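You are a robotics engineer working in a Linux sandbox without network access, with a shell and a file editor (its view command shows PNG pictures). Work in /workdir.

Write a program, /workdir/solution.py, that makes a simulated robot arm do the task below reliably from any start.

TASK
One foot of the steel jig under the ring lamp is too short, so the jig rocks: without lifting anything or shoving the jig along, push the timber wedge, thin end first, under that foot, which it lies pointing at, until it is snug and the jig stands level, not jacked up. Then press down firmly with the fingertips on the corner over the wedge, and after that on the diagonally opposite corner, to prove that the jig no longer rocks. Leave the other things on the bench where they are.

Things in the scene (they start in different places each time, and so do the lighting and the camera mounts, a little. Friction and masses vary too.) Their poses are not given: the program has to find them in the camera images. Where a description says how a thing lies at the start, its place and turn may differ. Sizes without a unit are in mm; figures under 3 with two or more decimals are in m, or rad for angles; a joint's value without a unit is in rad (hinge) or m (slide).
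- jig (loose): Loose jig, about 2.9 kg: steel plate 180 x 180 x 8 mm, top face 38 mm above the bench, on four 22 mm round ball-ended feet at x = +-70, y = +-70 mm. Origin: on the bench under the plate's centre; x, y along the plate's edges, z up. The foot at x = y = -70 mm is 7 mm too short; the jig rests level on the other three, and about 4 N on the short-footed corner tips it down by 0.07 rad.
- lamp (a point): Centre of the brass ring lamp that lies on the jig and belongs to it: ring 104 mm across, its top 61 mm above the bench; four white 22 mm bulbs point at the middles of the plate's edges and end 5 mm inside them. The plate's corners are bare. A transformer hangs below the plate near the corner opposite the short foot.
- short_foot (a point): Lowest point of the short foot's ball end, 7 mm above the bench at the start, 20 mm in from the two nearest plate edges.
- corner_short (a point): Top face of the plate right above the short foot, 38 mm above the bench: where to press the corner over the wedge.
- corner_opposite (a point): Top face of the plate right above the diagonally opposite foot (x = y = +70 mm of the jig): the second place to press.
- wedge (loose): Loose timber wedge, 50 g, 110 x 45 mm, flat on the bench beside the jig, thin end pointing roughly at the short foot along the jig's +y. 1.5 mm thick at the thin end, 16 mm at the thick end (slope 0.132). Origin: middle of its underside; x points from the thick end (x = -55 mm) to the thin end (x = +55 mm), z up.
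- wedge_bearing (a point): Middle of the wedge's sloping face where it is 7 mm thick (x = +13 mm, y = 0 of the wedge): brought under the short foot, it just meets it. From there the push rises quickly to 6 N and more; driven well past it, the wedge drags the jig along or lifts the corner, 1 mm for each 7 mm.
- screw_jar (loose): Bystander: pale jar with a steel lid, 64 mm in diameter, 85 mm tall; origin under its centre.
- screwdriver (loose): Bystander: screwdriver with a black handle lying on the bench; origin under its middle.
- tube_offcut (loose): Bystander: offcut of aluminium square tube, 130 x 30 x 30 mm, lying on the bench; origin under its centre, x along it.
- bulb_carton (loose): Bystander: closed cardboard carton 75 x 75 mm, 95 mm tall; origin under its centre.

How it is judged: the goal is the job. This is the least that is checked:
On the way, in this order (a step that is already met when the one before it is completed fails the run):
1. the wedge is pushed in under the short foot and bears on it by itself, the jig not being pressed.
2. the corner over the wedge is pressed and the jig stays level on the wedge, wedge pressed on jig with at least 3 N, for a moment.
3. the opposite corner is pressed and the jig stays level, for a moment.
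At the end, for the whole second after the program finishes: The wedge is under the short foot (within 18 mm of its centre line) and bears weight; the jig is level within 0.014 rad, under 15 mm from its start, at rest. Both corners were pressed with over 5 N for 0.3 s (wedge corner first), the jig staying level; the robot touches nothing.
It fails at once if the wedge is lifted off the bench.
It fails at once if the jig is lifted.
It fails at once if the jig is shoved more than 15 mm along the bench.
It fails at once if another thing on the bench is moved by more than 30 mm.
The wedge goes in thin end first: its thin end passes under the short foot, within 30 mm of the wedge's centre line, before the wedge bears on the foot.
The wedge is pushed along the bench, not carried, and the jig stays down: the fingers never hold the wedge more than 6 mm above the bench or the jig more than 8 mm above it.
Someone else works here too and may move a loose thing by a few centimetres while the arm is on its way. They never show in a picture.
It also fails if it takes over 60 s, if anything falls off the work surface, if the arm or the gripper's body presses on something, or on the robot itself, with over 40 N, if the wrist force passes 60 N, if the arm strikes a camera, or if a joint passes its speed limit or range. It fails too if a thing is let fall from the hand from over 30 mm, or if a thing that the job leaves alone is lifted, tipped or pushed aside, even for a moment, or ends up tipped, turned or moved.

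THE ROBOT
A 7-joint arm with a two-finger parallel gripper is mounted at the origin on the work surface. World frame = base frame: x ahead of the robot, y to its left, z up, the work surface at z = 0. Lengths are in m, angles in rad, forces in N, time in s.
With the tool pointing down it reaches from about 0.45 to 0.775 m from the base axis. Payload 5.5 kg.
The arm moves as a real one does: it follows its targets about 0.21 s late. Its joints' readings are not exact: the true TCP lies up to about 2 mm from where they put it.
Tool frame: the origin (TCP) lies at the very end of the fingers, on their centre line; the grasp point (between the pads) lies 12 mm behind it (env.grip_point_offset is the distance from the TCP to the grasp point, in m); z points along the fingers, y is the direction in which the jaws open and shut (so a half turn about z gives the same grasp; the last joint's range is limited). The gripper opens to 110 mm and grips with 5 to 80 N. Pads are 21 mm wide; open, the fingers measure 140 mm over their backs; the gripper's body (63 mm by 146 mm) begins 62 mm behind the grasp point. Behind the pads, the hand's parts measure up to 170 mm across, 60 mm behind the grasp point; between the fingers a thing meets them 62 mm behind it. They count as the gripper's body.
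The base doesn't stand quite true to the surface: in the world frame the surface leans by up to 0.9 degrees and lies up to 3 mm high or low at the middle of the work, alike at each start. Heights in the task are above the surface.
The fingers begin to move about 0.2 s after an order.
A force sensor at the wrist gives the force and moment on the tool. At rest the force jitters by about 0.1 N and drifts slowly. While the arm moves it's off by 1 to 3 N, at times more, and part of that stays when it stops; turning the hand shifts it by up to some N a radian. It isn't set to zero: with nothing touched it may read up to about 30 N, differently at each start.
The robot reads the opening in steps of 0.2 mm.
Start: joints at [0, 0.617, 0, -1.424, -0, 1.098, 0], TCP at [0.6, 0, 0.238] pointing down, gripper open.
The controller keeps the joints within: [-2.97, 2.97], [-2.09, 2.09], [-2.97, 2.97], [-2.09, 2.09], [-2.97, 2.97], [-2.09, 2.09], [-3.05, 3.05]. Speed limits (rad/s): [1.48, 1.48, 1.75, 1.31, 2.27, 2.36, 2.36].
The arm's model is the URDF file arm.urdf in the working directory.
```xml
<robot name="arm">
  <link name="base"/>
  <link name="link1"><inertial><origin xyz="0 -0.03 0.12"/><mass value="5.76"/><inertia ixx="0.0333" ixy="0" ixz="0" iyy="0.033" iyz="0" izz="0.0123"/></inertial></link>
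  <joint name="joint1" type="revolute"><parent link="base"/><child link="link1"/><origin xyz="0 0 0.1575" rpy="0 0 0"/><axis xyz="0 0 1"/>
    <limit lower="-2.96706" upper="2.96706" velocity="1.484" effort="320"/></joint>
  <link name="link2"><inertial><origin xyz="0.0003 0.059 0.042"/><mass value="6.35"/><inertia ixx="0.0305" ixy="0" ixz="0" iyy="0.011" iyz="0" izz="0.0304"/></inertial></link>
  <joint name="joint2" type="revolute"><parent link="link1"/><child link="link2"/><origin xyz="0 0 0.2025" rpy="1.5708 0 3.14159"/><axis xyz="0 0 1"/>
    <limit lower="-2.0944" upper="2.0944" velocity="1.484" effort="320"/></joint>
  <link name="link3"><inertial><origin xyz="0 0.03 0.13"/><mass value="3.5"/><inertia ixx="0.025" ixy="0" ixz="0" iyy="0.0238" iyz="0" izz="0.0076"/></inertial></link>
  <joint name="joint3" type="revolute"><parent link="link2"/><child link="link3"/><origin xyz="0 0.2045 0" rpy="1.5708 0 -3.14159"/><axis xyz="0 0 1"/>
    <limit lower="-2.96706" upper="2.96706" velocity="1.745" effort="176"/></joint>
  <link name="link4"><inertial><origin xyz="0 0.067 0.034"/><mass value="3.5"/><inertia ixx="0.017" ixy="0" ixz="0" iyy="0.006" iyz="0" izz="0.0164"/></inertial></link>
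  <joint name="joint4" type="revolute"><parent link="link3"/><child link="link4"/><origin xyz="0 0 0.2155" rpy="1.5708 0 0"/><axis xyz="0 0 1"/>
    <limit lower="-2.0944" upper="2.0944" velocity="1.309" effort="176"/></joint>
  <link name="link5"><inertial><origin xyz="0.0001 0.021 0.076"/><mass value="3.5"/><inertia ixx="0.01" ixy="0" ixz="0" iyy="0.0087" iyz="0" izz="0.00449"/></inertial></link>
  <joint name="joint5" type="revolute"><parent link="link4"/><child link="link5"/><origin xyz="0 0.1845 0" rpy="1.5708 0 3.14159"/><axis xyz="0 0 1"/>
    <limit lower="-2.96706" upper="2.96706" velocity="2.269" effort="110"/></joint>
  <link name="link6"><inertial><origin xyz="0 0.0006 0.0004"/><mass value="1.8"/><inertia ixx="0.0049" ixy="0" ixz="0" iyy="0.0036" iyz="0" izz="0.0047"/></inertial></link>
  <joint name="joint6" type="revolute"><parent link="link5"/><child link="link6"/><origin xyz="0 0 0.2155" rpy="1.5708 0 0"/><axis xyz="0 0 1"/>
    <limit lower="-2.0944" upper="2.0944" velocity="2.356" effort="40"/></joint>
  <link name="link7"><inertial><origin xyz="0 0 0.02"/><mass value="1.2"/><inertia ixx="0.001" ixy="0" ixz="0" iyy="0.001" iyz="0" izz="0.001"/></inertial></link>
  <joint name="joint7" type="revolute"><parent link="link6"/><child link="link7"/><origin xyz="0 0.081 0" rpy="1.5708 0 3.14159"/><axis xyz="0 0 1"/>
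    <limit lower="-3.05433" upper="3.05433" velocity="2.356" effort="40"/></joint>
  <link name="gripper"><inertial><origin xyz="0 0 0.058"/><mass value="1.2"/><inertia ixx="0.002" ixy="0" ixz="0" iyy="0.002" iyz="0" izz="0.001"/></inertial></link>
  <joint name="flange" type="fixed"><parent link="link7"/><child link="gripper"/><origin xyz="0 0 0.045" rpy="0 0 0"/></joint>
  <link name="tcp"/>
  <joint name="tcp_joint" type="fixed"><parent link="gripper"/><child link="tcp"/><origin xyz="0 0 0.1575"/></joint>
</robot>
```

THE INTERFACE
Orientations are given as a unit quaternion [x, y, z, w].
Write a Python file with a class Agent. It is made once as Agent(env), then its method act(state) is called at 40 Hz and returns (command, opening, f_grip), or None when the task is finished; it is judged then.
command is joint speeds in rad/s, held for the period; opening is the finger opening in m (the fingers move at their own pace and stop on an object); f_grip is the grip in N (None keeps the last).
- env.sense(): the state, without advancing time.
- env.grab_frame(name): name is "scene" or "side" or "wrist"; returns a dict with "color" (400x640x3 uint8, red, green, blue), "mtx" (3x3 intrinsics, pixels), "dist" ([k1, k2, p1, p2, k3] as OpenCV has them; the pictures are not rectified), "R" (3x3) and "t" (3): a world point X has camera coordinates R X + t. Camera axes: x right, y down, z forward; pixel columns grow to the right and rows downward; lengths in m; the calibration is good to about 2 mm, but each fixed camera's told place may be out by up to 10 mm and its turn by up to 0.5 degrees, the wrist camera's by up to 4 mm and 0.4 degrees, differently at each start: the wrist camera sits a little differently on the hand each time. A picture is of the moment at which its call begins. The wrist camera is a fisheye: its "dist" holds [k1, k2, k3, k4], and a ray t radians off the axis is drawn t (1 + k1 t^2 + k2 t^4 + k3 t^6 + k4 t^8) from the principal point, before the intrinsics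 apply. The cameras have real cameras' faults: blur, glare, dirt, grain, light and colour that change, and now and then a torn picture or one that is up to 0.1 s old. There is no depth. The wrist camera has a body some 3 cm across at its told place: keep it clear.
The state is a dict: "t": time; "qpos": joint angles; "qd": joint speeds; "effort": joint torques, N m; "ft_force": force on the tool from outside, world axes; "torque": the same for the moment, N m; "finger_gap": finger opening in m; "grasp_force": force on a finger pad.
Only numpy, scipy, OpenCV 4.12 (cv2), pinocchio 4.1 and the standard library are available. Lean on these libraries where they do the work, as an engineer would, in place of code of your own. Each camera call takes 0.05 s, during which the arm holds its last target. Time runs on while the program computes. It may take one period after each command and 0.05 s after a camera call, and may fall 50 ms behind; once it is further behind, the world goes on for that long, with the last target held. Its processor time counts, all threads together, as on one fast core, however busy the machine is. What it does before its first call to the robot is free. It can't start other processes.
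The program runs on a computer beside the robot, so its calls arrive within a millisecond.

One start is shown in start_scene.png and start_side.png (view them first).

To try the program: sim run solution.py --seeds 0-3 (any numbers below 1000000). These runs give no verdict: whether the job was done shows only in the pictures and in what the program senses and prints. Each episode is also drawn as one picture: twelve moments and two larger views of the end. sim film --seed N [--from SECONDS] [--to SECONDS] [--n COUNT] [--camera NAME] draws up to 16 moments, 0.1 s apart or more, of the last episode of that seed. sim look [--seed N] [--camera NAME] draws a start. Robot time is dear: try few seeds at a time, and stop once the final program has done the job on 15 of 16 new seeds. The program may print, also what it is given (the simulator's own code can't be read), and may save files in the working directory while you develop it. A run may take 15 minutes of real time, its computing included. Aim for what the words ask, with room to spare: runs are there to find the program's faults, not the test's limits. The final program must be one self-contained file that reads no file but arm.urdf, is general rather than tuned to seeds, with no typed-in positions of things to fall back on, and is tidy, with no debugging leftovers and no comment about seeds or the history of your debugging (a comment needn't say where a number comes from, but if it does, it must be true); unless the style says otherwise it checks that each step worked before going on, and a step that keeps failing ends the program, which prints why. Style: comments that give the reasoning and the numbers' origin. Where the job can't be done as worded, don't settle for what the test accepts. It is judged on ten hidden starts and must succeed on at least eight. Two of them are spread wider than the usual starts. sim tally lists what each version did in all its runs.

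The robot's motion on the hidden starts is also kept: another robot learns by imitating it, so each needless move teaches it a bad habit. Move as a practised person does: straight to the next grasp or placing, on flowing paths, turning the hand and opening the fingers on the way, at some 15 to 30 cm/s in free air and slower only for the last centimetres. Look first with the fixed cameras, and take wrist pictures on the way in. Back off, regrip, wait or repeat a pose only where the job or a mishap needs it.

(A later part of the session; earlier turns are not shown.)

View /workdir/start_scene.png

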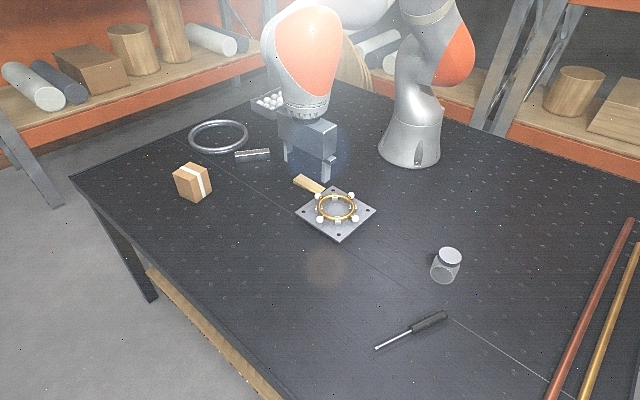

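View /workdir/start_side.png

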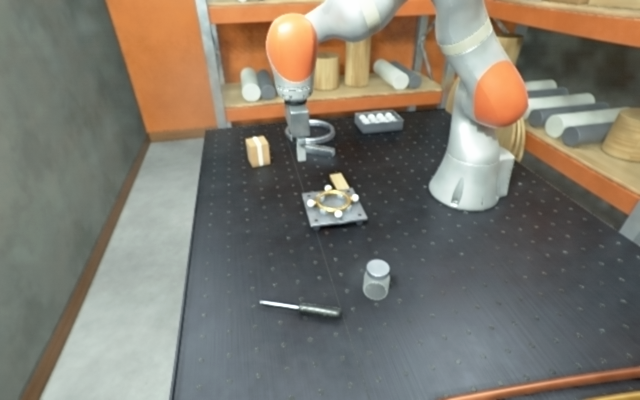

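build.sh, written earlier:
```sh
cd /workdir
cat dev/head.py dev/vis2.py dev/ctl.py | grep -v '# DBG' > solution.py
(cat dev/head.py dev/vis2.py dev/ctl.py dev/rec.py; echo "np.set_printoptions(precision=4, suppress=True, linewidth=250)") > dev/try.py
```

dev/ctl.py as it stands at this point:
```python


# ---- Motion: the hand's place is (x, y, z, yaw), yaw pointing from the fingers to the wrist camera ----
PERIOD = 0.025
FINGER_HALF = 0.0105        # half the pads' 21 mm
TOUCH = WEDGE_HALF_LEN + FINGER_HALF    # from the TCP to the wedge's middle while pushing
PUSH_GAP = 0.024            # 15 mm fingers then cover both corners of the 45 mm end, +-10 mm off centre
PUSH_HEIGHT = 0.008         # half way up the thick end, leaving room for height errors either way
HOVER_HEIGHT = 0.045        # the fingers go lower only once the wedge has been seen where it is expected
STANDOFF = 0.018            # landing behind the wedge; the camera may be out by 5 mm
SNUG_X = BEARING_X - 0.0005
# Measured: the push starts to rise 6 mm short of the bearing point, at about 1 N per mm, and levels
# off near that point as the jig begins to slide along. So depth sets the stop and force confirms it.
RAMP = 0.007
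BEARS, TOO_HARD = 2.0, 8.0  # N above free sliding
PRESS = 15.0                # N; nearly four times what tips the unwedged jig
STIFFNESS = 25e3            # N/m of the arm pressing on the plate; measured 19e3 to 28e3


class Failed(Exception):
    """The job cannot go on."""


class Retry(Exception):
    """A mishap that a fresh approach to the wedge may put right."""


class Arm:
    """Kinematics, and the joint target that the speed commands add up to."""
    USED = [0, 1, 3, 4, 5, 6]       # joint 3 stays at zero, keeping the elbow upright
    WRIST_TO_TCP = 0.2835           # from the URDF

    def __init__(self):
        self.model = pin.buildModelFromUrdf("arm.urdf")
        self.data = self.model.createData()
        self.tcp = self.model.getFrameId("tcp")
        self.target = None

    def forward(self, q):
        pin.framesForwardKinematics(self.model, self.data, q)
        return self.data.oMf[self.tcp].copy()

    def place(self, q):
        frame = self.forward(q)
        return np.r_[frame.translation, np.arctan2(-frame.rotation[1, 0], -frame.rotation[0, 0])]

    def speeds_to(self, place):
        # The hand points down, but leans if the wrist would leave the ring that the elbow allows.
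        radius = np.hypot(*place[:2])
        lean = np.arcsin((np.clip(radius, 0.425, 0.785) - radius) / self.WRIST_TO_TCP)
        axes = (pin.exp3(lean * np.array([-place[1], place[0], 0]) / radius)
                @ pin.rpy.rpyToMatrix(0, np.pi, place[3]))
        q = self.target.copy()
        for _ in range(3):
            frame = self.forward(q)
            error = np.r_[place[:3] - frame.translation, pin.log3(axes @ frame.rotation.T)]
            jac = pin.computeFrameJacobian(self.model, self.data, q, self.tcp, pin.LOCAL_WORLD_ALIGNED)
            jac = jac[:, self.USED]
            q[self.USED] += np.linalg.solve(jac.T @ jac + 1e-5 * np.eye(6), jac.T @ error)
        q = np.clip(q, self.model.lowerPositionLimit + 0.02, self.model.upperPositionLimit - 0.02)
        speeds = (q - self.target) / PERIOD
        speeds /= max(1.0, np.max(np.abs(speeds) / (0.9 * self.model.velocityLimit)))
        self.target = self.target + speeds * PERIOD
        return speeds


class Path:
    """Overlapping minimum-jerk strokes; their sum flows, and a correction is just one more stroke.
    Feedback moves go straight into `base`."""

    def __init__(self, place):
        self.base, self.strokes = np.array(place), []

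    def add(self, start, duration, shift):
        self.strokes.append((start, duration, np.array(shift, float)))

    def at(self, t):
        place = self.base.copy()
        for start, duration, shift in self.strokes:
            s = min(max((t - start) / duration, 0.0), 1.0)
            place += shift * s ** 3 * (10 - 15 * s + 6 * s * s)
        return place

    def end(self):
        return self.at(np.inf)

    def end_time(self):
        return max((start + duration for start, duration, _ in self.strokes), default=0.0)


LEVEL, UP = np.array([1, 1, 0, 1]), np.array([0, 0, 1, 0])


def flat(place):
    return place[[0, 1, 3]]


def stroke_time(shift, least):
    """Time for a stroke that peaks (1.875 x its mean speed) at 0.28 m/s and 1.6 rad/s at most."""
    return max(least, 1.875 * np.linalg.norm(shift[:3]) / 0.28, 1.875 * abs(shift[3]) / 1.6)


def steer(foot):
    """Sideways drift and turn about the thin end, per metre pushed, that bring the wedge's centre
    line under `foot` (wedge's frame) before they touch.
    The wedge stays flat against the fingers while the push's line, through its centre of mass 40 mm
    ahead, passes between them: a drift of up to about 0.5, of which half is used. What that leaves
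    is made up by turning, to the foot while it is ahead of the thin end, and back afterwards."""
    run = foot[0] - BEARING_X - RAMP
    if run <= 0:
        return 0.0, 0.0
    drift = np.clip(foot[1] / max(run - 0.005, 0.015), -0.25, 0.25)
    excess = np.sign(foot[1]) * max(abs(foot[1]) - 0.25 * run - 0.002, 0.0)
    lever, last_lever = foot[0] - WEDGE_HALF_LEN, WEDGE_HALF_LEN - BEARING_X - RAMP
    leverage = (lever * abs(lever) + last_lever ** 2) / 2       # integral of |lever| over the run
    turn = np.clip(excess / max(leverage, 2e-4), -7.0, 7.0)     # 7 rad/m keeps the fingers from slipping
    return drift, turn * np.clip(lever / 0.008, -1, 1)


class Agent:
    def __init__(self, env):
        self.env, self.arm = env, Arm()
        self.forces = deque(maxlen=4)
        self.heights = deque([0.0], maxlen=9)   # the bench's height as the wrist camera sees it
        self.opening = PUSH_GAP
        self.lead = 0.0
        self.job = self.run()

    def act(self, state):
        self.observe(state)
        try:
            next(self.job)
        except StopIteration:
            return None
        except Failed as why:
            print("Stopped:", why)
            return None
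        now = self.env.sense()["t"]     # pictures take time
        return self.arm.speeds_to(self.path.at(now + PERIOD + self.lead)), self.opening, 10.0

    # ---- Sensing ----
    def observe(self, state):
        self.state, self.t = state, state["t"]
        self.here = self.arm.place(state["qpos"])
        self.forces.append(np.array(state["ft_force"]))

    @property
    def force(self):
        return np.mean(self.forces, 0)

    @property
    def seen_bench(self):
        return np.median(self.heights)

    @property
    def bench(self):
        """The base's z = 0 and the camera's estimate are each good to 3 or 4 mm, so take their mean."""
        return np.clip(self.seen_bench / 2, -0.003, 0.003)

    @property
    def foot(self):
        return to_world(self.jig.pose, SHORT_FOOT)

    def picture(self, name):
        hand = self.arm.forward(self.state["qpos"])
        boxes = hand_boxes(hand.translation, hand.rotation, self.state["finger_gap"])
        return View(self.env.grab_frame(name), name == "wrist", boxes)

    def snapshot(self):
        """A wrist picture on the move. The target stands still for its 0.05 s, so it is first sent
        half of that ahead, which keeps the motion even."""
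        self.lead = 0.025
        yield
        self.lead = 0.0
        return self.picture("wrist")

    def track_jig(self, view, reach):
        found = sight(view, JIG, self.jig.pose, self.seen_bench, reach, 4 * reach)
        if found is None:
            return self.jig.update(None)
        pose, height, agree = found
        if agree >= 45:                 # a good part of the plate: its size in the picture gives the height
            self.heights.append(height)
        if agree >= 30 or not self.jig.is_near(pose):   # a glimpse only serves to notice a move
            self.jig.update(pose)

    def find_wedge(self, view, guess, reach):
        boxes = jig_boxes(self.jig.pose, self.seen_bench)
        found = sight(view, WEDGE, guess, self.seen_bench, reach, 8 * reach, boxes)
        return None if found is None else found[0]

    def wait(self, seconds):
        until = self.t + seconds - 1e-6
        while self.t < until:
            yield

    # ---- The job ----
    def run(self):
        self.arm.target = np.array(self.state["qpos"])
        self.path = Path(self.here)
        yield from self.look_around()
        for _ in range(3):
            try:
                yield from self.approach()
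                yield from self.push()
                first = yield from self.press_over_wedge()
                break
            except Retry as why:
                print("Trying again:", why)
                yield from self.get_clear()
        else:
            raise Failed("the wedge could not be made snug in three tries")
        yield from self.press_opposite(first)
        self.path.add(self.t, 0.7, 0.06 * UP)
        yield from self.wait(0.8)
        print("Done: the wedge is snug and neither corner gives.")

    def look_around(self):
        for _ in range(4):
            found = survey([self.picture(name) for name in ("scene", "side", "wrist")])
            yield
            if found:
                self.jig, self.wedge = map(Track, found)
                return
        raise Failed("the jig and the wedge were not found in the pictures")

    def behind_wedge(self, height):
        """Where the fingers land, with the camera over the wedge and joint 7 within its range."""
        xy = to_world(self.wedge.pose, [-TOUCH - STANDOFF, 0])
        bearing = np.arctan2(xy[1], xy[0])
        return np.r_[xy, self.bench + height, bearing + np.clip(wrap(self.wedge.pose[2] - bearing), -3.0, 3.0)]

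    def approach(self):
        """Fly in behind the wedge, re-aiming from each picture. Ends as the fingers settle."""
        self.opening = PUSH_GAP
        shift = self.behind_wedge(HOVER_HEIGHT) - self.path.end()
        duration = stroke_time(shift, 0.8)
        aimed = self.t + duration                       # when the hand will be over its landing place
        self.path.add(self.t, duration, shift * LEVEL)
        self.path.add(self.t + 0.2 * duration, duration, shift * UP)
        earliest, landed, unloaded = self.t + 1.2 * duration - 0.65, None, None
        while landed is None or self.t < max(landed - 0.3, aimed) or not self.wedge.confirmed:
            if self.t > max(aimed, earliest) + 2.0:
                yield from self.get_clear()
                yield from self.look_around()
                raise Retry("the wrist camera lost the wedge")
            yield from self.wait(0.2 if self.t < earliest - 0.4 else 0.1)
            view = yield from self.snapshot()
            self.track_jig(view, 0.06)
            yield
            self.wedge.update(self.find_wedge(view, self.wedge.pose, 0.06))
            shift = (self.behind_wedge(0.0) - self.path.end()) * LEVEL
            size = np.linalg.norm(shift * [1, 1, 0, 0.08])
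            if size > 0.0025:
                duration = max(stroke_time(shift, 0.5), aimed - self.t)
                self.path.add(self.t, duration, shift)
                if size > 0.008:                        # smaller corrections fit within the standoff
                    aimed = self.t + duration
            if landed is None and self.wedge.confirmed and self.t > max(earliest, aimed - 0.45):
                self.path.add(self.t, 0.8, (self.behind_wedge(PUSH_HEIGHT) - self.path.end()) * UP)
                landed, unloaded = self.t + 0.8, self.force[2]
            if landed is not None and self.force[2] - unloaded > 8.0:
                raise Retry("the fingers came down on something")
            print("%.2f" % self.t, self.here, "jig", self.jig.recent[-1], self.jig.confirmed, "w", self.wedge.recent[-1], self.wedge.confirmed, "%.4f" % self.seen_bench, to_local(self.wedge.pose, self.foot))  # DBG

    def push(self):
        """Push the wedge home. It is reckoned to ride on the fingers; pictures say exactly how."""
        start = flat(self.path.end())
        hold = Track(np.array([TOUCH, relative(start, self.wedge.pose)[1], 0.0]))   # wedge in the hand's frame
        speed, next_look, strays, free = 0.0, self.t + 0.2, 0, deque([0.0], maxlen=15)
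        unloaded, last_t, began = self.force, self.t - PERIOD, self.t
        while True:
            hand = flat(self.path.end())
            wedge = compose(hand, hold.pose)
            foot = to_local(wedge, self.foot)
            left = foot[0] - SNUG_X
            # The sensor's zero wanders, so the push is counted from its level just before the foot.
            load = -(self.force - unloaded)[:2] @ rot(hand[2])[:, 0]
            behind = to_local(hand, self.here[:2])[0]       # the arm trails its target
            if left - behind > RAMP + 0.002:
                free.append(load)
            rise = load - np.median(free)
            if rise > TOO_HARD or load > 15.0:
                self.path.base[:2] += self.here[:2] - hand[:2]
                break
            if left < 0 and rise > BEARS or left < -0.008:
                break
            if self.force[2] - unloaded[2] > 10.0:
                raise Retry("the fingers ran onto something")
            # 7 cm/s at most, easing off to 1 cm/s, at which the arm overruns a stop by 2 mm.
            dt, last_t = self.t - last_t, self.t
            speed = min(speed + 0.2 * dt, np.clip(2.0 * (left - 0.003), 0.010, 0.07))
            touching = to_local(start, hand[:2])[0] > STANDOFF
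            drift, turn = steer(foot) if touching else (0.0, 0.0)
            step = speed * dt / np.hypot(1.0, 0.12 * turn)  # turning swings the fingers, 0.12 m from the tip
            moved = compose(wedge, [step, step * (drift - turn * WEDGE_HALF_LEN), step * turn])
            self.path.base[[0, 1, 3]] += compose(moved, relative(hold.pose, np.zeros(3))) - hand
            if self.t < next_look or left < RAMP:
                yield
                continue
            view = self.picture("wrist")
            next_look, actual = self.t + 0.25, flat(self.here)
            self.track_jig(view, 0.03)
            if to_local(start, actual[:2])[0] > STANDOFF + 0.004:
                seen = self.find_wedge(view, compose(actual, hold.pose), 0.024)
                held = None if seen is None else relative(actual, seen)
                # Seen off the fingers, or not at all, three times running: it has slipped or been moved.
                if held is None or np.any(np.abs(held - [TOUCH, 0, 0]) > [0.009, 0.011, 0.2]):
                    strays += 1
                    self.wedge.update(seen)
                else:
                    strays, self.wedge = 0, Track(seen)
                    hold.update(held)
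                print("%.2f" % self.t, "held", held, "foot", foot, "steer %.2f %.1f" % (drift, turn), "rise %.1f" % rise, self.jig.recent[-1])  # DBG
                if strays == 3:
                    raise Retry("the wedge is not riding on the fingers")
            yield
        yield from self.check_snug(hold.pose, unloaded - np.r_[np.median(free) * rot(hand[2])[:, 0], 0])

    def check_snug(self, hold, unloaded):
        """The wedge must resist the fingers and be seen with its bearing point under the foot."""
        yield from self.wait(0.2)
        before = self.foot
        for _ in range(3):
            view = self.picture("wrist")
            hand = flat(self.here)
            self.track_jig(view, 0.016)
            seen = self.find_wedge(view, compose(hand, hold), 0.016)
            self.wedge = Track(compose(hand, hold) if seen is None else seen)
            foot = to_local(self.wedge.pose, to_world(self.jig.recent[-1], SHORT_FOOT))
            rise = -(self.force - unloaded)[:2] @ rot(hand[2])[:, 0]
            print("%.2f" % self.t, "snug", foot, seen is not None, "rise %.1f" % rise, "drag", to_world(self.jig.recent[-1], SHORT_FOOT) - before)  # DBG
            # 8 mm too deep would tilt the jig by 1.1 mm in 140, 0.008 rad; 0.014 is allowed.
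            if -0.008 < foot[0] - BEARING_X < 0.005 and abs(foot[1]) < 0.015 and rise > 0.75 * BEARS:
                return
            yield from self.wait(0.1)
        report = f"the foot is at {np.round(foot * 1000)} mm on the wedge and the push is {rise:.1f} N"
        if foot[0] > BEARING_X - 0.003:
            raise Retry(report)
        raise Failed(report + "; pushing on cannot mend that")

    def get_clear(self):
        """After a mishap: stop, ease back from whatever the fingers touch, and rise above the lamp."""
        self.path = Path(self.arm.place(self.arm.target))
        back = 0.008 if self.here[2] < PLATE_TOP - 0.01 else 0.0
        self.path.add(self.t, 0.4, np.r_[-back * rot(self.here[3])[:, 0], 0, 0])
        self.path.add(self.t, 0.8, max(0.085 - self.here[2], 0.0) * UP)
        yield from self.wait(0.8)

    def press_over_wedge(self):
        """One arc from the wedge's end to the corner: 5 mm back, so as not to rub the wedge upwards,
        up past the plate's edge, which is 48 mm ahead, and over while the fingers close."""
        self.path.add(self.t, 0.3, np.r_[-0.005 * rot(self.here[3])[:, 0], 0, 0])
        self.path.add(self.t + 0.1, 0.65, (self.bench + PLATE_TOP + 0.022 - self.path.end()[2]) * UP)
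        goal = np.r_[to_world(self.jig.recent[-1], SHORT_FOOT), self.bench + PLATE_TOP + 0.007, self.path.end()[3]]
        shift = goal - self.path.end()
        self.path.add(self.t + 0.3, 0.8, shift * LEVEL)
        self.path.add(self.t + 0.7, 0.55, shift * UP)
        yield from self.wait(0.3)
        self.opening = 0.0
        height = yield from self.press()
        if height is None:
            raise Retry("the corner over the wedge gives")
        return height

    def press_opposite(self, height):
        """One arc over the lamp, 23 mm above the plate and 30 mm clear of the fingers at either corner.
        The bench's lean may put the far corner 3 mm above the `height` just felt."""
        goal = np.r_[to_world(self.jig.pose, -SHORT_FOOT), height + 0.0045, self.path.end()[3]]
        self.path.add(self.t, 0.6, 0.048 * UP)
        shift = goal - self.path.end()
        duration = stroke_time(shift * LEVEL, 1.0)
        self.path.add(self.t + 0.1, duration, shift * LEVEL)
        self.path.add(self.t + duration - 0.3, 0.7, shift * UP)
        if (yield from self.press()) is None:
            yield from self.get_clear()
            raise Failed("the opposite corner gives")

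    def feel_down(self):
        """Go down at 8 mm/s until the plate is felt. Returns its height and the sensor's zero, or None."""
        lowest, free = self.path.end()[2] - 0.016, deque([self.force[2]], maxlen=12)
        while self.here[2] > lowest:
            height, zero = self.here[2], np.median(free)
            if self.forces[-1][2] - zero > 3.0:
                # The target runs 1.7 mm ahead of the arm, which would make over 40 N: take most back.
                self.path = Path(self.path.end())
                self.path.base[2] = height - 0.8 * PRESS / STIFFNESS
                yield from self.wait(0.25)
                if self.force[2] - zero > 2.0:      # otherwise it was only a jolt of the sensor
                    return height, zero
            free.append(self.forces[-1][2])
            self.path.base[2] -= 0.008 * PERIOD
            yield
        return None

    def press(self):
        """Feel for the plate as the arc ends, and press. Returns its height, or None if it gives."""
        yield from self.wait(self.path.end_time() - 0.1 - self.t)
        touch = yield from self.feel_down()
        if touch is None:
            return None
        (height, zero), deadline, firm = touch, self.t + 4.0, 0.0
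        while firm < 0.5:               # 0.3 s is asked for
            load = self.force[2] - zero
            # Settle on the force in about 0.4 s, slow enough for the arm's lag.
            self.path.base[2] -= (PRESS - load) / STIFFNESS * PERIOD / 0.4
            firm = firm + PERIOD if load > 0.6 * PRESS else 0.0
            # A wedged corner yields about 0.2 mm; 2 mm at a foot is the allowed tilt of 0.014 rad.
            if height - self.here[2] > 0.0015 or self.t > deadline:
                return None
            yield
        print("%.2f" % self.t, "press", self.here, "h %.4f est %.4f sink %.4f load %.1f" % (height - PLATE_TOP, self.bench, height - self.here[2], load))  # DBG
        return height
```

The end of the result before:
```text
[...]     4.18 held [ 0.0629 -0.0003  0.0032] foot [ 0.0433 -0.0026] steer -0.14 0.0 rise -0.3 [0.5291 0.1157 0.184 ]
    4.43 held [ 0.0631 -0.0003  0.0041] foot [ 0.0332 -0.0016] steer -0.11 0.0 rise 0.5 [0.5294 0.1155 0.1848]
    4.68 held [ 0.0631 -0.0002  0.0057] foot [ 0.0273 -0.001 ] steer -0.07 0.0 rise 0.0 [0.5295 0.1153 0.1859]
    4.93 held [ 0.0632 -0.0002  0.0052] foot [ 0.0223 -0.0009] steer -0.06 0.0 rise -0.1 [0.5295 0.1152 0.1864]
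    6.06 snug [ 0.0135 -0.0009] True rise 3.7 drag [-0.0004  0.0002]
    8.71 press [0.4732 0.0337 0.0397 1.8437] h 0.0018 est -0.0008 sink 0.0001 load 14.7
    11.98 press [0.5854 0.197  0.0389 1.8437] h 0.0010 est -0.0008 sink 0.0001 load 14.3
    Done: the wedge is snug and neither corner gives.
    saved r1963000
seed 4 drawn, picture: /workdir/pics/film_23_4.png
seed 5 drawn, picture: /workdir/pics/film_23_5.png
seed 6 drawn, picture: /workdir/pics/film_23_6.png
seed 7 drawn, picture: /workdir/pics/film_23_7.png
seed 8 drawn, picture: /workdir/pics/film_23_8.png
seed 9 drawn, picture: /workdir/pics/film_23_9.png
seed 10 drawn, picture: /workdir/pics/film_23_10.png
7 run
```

```bash
cd /workdir; python - <<'E'
s=open('dev/ctl.py').read()
s=s.replace('''        hand = self.arm.forward(self.state["qpos"])
        boxes = hand_boxes(hand.translation, hand.rotation, self.state["finger_gap"])
''','''        # Down behind the wedge the fingers hide nothing, and masking them would cut off its thick end.
        hand, low = self.arm.forward(self.state["qpos"]), self.here[2] < 0.025
        boxes = [] if low else hand_boxes(hand.translation, hand.rotation, self.state["finger_gap"])
''')
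s=s.replace("SNUG_X = BEARING_X - 0.0005","SNUG_X = BEARING_X - 0.001   # a millimetre past the bearing point, 0.13 mm in height")
s=s.replace('''    drift = np.clip(foot[1] / max(run - 0.005, 0.015), -0.25, 0.25)
    excess = np.sign(foot[1]) * max(abs(foot[1]) - 0.25 * run - 0.002, 0.0)
''','''    drift = np.clip(foot[1] / max(run - 0.005, 0.015), -0.33, 0.33)
    excess = np.sign(foot[1]) * max(abs(foot[1]) - 0.33 * run - 0.002, 0.0)
''').replace("of which half is used","of which two thirds are used")
open('dev/ctl.py','w').write(s)
E
cat > dev/nudge.py <<'E'

CASES={1928854:([0,.04,0.],1.6),1962632:([0.,-.03,0.],2.0),1958918:([-.035,-.02,.15],2.3),1906217:([.022,.012,0],1.2)}
_B=Agent
class Agent(_B):
    def run(s):
        s.arm.target=np.array(s.state['qpos']); s.path=Path(s.here); home=s.here.copy(); s.fake=None
        yield from s.look_around()
        k=int(abs([f for n,_,f in s.env.frames if n=='scene'][0]['t']).sum()*1e6); d,tn=CASES[k]
        def go(p,T):
            s.path.add(s.t,T,np.array(p)-s.path.end()); yield from s.wait(T+.1)
        old=s.wedge.pose; s.opening=.075
        g=compose(old,[-.038,0,0]); yield from go([g[0],g[1],.05,g[2]],2.2); yield from s.wait(.2)
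        old=s.find_wedge(s.picture('wrist'),old,.03); g=compose(old,[-.038,0,0]); yield
        yield from go([g[0],g[1],.007,g[2]],.7); s.opening=.03; yield from s.wait(.9)
        g=compose(compose(old,d),[-.038,0,0]); yield from go([g[0],g[1],.007,g[2]],.8)
        s.opening=.075; yield from s.wait(.7); yield from go([g[0],g[1],.08,g[2]],.6); yield from go(home,2.2)
        yield from s.wait(.3)
        jig=s.jig.pose; s.fake=(old,s.t+tn); print('NUDGE',d,'at',s.t+tn)
        la=s.look_around
        def once():
            s.jig,s.wedge=Track(jig),Track(old); s.look_around=la; yield
        s.look_around=once
        yield from super().run()
        if k in (1928854,1906217):
            print('RECHECK'); s.opening=PUSH_GAP
            p=s.behind_wedge(.09); yield from go(p,1.6); yield from go(s.behind_wedge(.008),.9); yield from s.wait(.3)
            v=s.picture('wrist'); s.track_jig(v,.016); w=s.find_wedge(v,s.wedge.pose,.016); print('foot',to_local(w,to_world(s.jig.recent[-1],SHORT_FOOT))); yield
            f0=s.force; u=rot(s.here[3])[:,0]
            for i in range(120):
                s.path.base[:2]+=u*.008*PERIOD; yield
                F=-(s.forces[-1]-f0)[:2]@u
                if i>70 and i%2==0: print('%.4f %.1f'%(-to_local(w,s.here[:2])[0],F),end=' | ')
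    def find_wedge(s,view,guess,reach):
        if s.fake and s.t<s.fake[1]: return s.fake[0]
        return super().find_wedge(view,guess,reach)
E
sh dev/build.sh; cat dev/try.py dev/nudge.py > dev/try_n.py; sim run dev/try_n.py --seeds 0,2,3,7 | cut -c1-420
```

```text
seed 0: ran (29.66 s, 0.08 s of it while the program computed)
  peaks (forces smoothed over 0.04 s; joint_speed as a share of its limit): {'wrist_N': 22.03, 'joint_speed': 0.82}
  printed:
    NUDGE [0, 0.04, 0.0] at 11.033299999999999
    9.76 [ 0.5996 -0.0009  0.2375  0.0101] jig [ 0.6214  0.0826 -0.1508] True w [ 0.5358 -0.0602  1.4775] True 0.0006 [0.0863 0.0071]
    10.06 [ 0.5931 -0.0139  0.2369  0.1441] jig [ 0.6208  0.0823 -0.148 ] True w [ 0.5358 -0.0602  1.4775] True 0.0010 [0.0843 0.0025]
    10.36 [ 0.5768 -0.0472  0.2237  0.4851] jig [ 0.6202  0.0812 -0.1444] True w [ 0.5358 -0.0602  1.4775] True 0.0010 [0.0837 0.0023]
    10.66 [ 0.5566 -0.0887  0.1856  0.91  ] jig [ 0.6186  0.0804 -0.1398] True w [ 0.5358 -0.0602  1.4775] True 0.0009 [0.0823 0.0026]
    10.86 [ 0.5433 -0.1154  0.1463  1.1847] jig [ 0.6182  0.08   -0.1356] True w [ 0.5358 -0.0602  1.4775] True 0.0010 [0.0811 0.0038]
    11.06 [ 0.5336 -0.1339  0.1048  1.3751] jig [ 0.6184  0.0802 -0.1371] True w [ 0.4958 -0.0565  1.4721] False 0.0010 [0.0806 0.0038]
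    11.26 [ 0.5294 -0.1414  0.0729  1.4544] jig [ 0.6202  0.081  -0.1423] True w [ 0.4962 -0.0564  1.4729] True 0.0010 [ 0.0807 -0.0356]
    11.46 [ 0.527  -0.1429  0.0537  1.473 ] jig [ 0.6202  0.081  -0.1423] True w [ 0.4964 -0.0564  1.4692] True 0.0010 [ 0.0807 -0.0355]
    11.66 [ 0.5123 -0.1418  0.0463  1.4745] jig [ 0.6205  0.0819 -0.1481] True w [ 0.496  -0.0561  1.481 ] True 0.0010 [ 0.082  -0.0369]
    11.86 [ 0.4944 -0.1402  0.0396  1.4728] jig [ 0.6201  0.0819 -0.1482] True w [ 0.4965 -0.0559  1.4846] True 0.0010 [ 0.0827 -0.037 ]
    12.06 [ 0.4893 -0.1397  0.0263  1.4724] jig [ 0.6201  0.0819 -0.1482] True w [ 0.4971 -0.056   1.4854] True 0.0010 [ 0.0824 -0.0371]
    13.01 held [ 0.0635 -0.0025  0.0029] foot [ 0.0603 -0.024 ] steer -0.33 -4.6 rise 0.3 [ 0.6229  0.0826 -0.1583]
    13.26 held [ 0.0631 -0.0024  0.0067] foot [ 0.0469 -0.0199] steer -0.33 7.0 rise 0.1 [ 0.6226  0.0825 -0.1547]
    13.51 held [ 0.0631 -0.0022  0.0065] foot [ 0.0368 -0.0134] steer -0.33 7.0 rise -0.3 [ 0.6221  0.0825 -0.1491]
    13.76 held [ 0.0633 -0.0021  0.0077] foot [ 0.0292 -0.0101] steer -0.33 7.0 rise 0.1 [ 0.6222  0.0823 -0.1493]
    14.01 held [ 0.0634 -0.0019  0.0097] foot [ 0.024  -0.0079] steer -0.33 7.0 rise 0.1 [ 0.6223  0.0821 -0.1493]
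    14.26 held [ 0.0635 -0.002   0.0087] foot [ 0.0206 -0.0065] steer -0.33 7.0 rise 0.1 [ 0.6221  0.0821 -0.1507]
    15.33 snug [ 0.0129 -0.0067] True rise 4.6 drag [-0.0002  0.0005]
    18.21 press [0.5424 0.0239 0.0393 1.4441] h 0.0014 est 0.0006 sink 0.0001 load 14.3
    21.48 press [0.702  0.1409 0.0383 1.4442] h 0.0004 est 0.0006 sink 0.0001 load 11.8
    Done: the wedge is snug and neither corner gives.
    RECHECK
    foot [ 0.013  -0.0061]
    0.0707 0.0 | 0.0703 -0.3 | 0.0699 -0.2 | 0.0695 -0.3 | 0.0691 -0.1 | 0.0687 -0.1 | 0.0683 -0.1 | 0.0679 -0.2 | 0.0675 -0.2 | 0.0671 -0.3 | 0.0667 -0.0 | 0.0663 -0.1 | 0.0659 -0.2 | 0.0655 -0.2 | 0.0651 -0.1 | 0.0647 0.3 | 0.0643 0.2 | 0.0639 3.1 | 0.0637 3.8 | 0.0633 3.3 | 0.0630 3.5 | 0.0626 3.5 | 0.0621 3.4 | 0.0618 3.7 | saved r1928854
seed 2: ran (23.87 s, 0.12 s of it while the program computed)
  peaks (forces smoothed over 0.04 s; joint_speed as a share of its limit): {'wrist_N': 21.66, 'joint_speed': 0.83}
  printed:
    NUDGE [0.0, -0.03, 0.0] at 11.4667
    9.79 [ 0.5997 -0.0008  0.2375  0.0079] jig [0.5432 0.0623 0.24  ] False w [ 0.5164 -0.1074  1.7034] True -0.0010 [0.0963 0.0078]
    10.09 [ 0.5951 -0.0128  0.2374  0.1165] jig [0.5434 0.0623 0.236 ] True w [ 0.5164 -0.1074  1.7034] True -0.0015 [0.0878 0.0132]
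    10.39 [ 0.5828 -0.0461  0.2309  0.4123] jig [0.5439 0.0614 0.2329] True w [ 0.5164 -0.1074  1.7034] True -0.0013 [0.0877 0.0132]
    10.69 [ 0.5659 -0.0913  0.2072  0.8154] jig [0.5438 0.0602 0.2425] True w [ 0.5164 -0.1074  1.7034] True -0.0015 [0.0869 0.0129]
    10.99 [ 0.5477 -0.1401  0.1629  1.2516] jig [0.5415 0.059  0.2591] True w [ 0.5164 -0.1074  1.7034] True -0.0015 [0.0852 0.0125]
    11.19 [ 0.5369 -0.1678  0.1247  1.4987] jig [0.5412 0.0589 0.2619] True w [ 0.5164 -0.1074  1.7034] True -0.0015 [0.0833 0.0137]
    11.39 [ 0.5306 -0.1833  0.0913  1.6382] jig [0.5432 0.0602 0.25  ] True w [ 0.5164 -0.1074  1.7034] True -0.0015 [0.0833 0.0137]
    11.59 [ 0.5282 -0.1888  0.0662  1.6896] jig [0.5445 0.0611 0.2445] True w [ 0.5462 -0.1036  1.7122] False -0.0015 [0.0849 0.0126]
    11.79 [ 0.5277 -0.19    0.0461  1.7006] jig [0.545  0.0614 0.2433] True w [ 0.5463 -0.1035  1.7086] True -0.0015 [0.0863 0.0413]
    11.99 [ 0.5285 -0.19    0.027   1.7025] jig [0.545  0.0614 0.2433] True w [ 0.5463 -0.1034  1.7083] True -0.0015 [0.0862 0.0413]
    12.19 [ 0.5395 -0.1887  0.0132  1.7047] jig [0.545  0.0614 0.2433] False w [ 0.5462 -0.1032  1.6998] True -0.0015 [0.0861 0.0413]
    12.39 [ 0.5531 -0.1869  0.0083  1.7073] jig [0.545  0.0614 0.2433] False w [ 0.546  -0.1032  1.6985] True -0.0015 [0.0855 0.0421]
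    13.34 held [ 0.0646  0.0021 -0.0009] foot [0.0645 0.0282] steer 0.33 7.0 rise -0.3 [0.544  0.0626 0.2476]
    13.59 held [ 0.0622  0.0021 -0.0002] foot [0.052  0.0227] steer 0.33 -2.6 rise 0.2 [0.5447 0.0626 0.2433]
    13.84 held [0.0622 0.0022 0.002 ] foot [0.0388 0.0155] steer 0.33 -7.0 rise 0.2 [0.5454 0.0624 0.2366]
    14.09 held [ 0.0625  0.002  -0.0007] foot [0.0321 0.0112] steer 0.33 -7.0 rise 0.2 [0.5455 0.0623 0.2362]
    14.34 held [ 0.0627  0.0017 -0.0058] foot [0.0263 0.0082] steer 0.33 -7.0 rise -0.3 [0.5454 0.0622 0.237 ]
    14.59 held [ 0.0635  0.0012 -0.014 ] foot [0.0222 0.0064] steer 0.33 -7.0 rise -0.1 [0.5453 0.0621 0.237 ]
    14.84 held [ 0.0635  0.0014 -0.0044] foot [0.0194 0.0058] steer 0.00 0.0 rise 0.1 [0.5452 0.0621 0.2382]
    15.72 snug [0.0129 0.0056] True rise 4.3 drag [-0.0001  0.0001]
    18.49 press [ 0.4936 -0.0222  0.0396  1.7635] h 0.0017 est 0.0001 sink 0.0002 load 14.2
    21.77 press [0.5968 0.1467 0.0388 1.7636] h 0.0009 est 0.0001 sink 0.0001 load 13.7
    Done: the wedge is snug and neither corner gives.
    saved r1962632
seed 3: stopped at 12.26 s: the force at the wrist passed 60 N (12.26 s, 0.11 s of it while the program computed)
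  peaks (forces smoothed over 0.04 s; joint_speed as a share of its limit): {'wrist_N': 62.69, 'joint_speed': 0.67}
  printed:
    NUDGE [-0.035, -0.02, 0.15] at 11.758299999999998
    9.78 [ 0.5997 -0.0008  0.2375  0.0051] jig [ 0.6212 -0.0014 -0.1429] True w [ 0.5178 -0.1527  1.3453] True 0.0002 [ 0.0965 -0.0019]
    10.08 [ 0.5943 -0.0133  0.2374  0.0773] jig [ 0.621  -0.0014 -0.1433] True w [ 0.5178 -0.1527  1.3453] True 0.0002 [ 0.0951 -0.0029]
    10.38 [ 0.5794 -0.0487  0.2331  0.2798] jig [ 0.6204 -0.0017 -0.142 ] True w [ 0.5178 -0.1527  1.3453] True 0.0003 [ 0.095  -0.0028]
    10.68 [ 0.5566 -0.1029  0.2125  0.589 ] jig [ 0.6192 -0.0024 -0.1374] True w [ 0.5178 -0.1527  1.3453] True 0.0003 [ 0.0946 -0.0023]
    10.98 [ 0.5316 -0.1614  0.1734  0.9241] jig [ 0.617  -0.0028 -0.1273] True w [ 0.5178 -0.1527  1.3453] True 0.0004 [ 0.0933 -0.0017]
    11.28 [ 0.5115 -0.2075  0.1244  1.1891] jig [ 0.6157 -0.0023 -0.1261] True w [ 0.5178 -0.1527  1.3453] True 0.0005 [ 0.0922 -0.0003]
    11.48 [ 0.5036 -0.2249  0.0939  1.2899] jig [ 0.6169 -0.0015 -0.1359] True w [ 0.5178 -0.1527  1.3453] True 0.0005 [ 0.0923 -0.0001]
    11.68 [ 0.5002 -0.2321  0.0694  1.3324] jig [ 0.6179 -0.0008 -0.1391] True w [ 0.5178 -0.1527  1.3453] True 0.0005 [0.0935 0.0007]
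    11.88 [ 0.4995 -0.2338  0.0485  1.3426] jig [ 0.6187 -0.0005 -0.142 ] True w [ 0.5295 -0.1898  1.4896] False 0.0005 [0.0946 0.0001]
    12.08 [ 0.4993 -0.2341  0.0283  1.3444] jig [ 0.6187 -0.0005 -0.142 ] True w [ 0.5295 -0.1895  1.4892] True 0.0005 [0.1294 0.0012]
seed 7: ran (28.66 s, 0.08 s of it while the program computed)
  peaks (forces smoothed over 0.04 s; joint_speed as a share of its limit): {'wrist_N': 21.44, 'joint_speed': 0.8}
  printed:
    NUDGE [0.022, 0.012, 0] at 10.633299999999998
    9.76 [ 0.5992 -0.0006  0.2375  0.0105] jig [ 0.6     0.1232 -0.2023] True w [ 0.4937 -0.0124  1.4464] True -0.0001 [ 0.0839 -0.012 ]
    10.06 [ 0.5882 -0.0097  0.2368  0.1488] jig [ 0.5996  0.1233 -0.2037] True w [ 0.4937 -0.0124  1.4464] True -0.0003 [ 0.0834 -0.013 ]
    10.36 [ 0.5604 -0.033   0.2221  0.4972] jig [ 0.5985  0.1226 -0.1993] True w [ 0.4937 -0.0124  1.4464] True -0.0001 [ 0.0834 -0.013 ]
    10.66 [ 0.5258 -0.0619  0.18    0.9321] jig [ 0.5943  0.1231 -0.1866] True w [0.4842 0.0093 1.4458] False -0.0003 [ 0.0828 -0.0121]
    10.86 [ 0.5044 -0.0794  0.1391  1.1971] jig [ 0.5938  0.1225 -0.1761] True w [0.4837 0.0099 1.4456] True -0.0001 [ 0.0606 -0.021 ]
    11.06 [ 0.4903 -0.0896  0.099   1.3643] jig [ 0.5944  0.1231 -0.188 ] True w [0.4834 0.0105 1.4468] True -0.0001 [ 0.0605 -0.0215]
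    11.26 [ 0.4813 -0.0857  0.0682  1.4287] jig [ 0.5944  0.1231 -0.188 ] True w [0.4834 0.011  1.4427] True -0.0001 [ 0.0599 -0.0218]
    11.46 [ 0.4757 -0.0767  0.0459  1.4427] jig [ 0.5944  0.1231 -0.188 ] True w [0.4835 0.0109 1.4398] True -0.0001 [ 0.0597 -0.0217]
    11.66 [ 0.4742 -0.074   0.0272  1.4449] jig [ 0.5944  0.1231 -0.188 ] True w [0.4835 0.0109 1.4366] True -0.0001 [ 0.0597 -0.0215]
    12.36 held [0.0647 0.0015 0.0049] foot [ 0.0456 -0.0173] steer -0.33 7.0 rise 0.0 [ 0.5976  0.1251 -0.2033]
    12.61 held [0.0648 0.0017 0.0064] foot [ 0.0355 -0.013 ] steer -0.33 7.0 rise 0.3 [ 0.5975  0.1248 -0.2011]
    12.86 held [0.0649 0.0019 0.0083] foot [ 0.0288 -0.011 ] steer -0.33 7.0 rise -0.1 [ 0.5974  0.1244 -0.1994]
    13.11 held [0.0658 0.0019 0.0045] foot [ 0.0238 -0.0088] steer -0.33 7.0 rise 0.3 [ 0.5972  0.1244 -0.1989]
    13.36 held [0.0658 0.002  0.0044] foot [ 0.0204 -0.0075] steer -0.33 7.0 rise 0.3 [ 0.5974  0.1242 -0.1999]
    14.33 snug [ 0.0132 -0.007 ] True rise 3.5 drag [-0.0005  0.0008]
    17.21 press [0.5145 0.0704 0.0394 1.611 ] h 0.0016 est 0.0008 sink 0.0002 load 14.0
    20.48 press [0.6799 0.1791 0.0384 1.611 ] h 0.0006 est 0.0008 sink 0.0001 load 11.7
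    Done: the wedge is snug and neither corner gives.
    RECHECK
    foot [ 0.0131 -0.0069]
    0.0708 -0.0 | 0.0704 0.1 | 0.0700 0.0 | 0.0696 -0.1 | 0.0692 0.1 | 0.0688 -0.1 | 0.0684 0.2 | 0.0680 0.2 | 0.0676 0.2 | 0.0672 0.3 | 0.0668 0.3 | 0.0664 0.2 | 0.0660 0.3 | 0.0657 3.2 | 0.0654 3.6 | 0.0650 4.0 | 0.0647 4.1 | 0.0643 3.9 | 0.0639 4.0 | 0.0635 3.9 | 0.0631 4.5 | 0.0627 4.1 | 0.0623 4.0 | 0.0619 4.0 | saved r1906217
seed 0 drawn, picture: /workdir/pics/film_27_0.png
seed 2 drawn, picture: /workdir/pics/film_27_2.png
seed 3 drawn, picture: /workdir/pics/film_27_3.png
seed 7 drawn, picture: /workdir/pics/film_27_7.png
4 run
```

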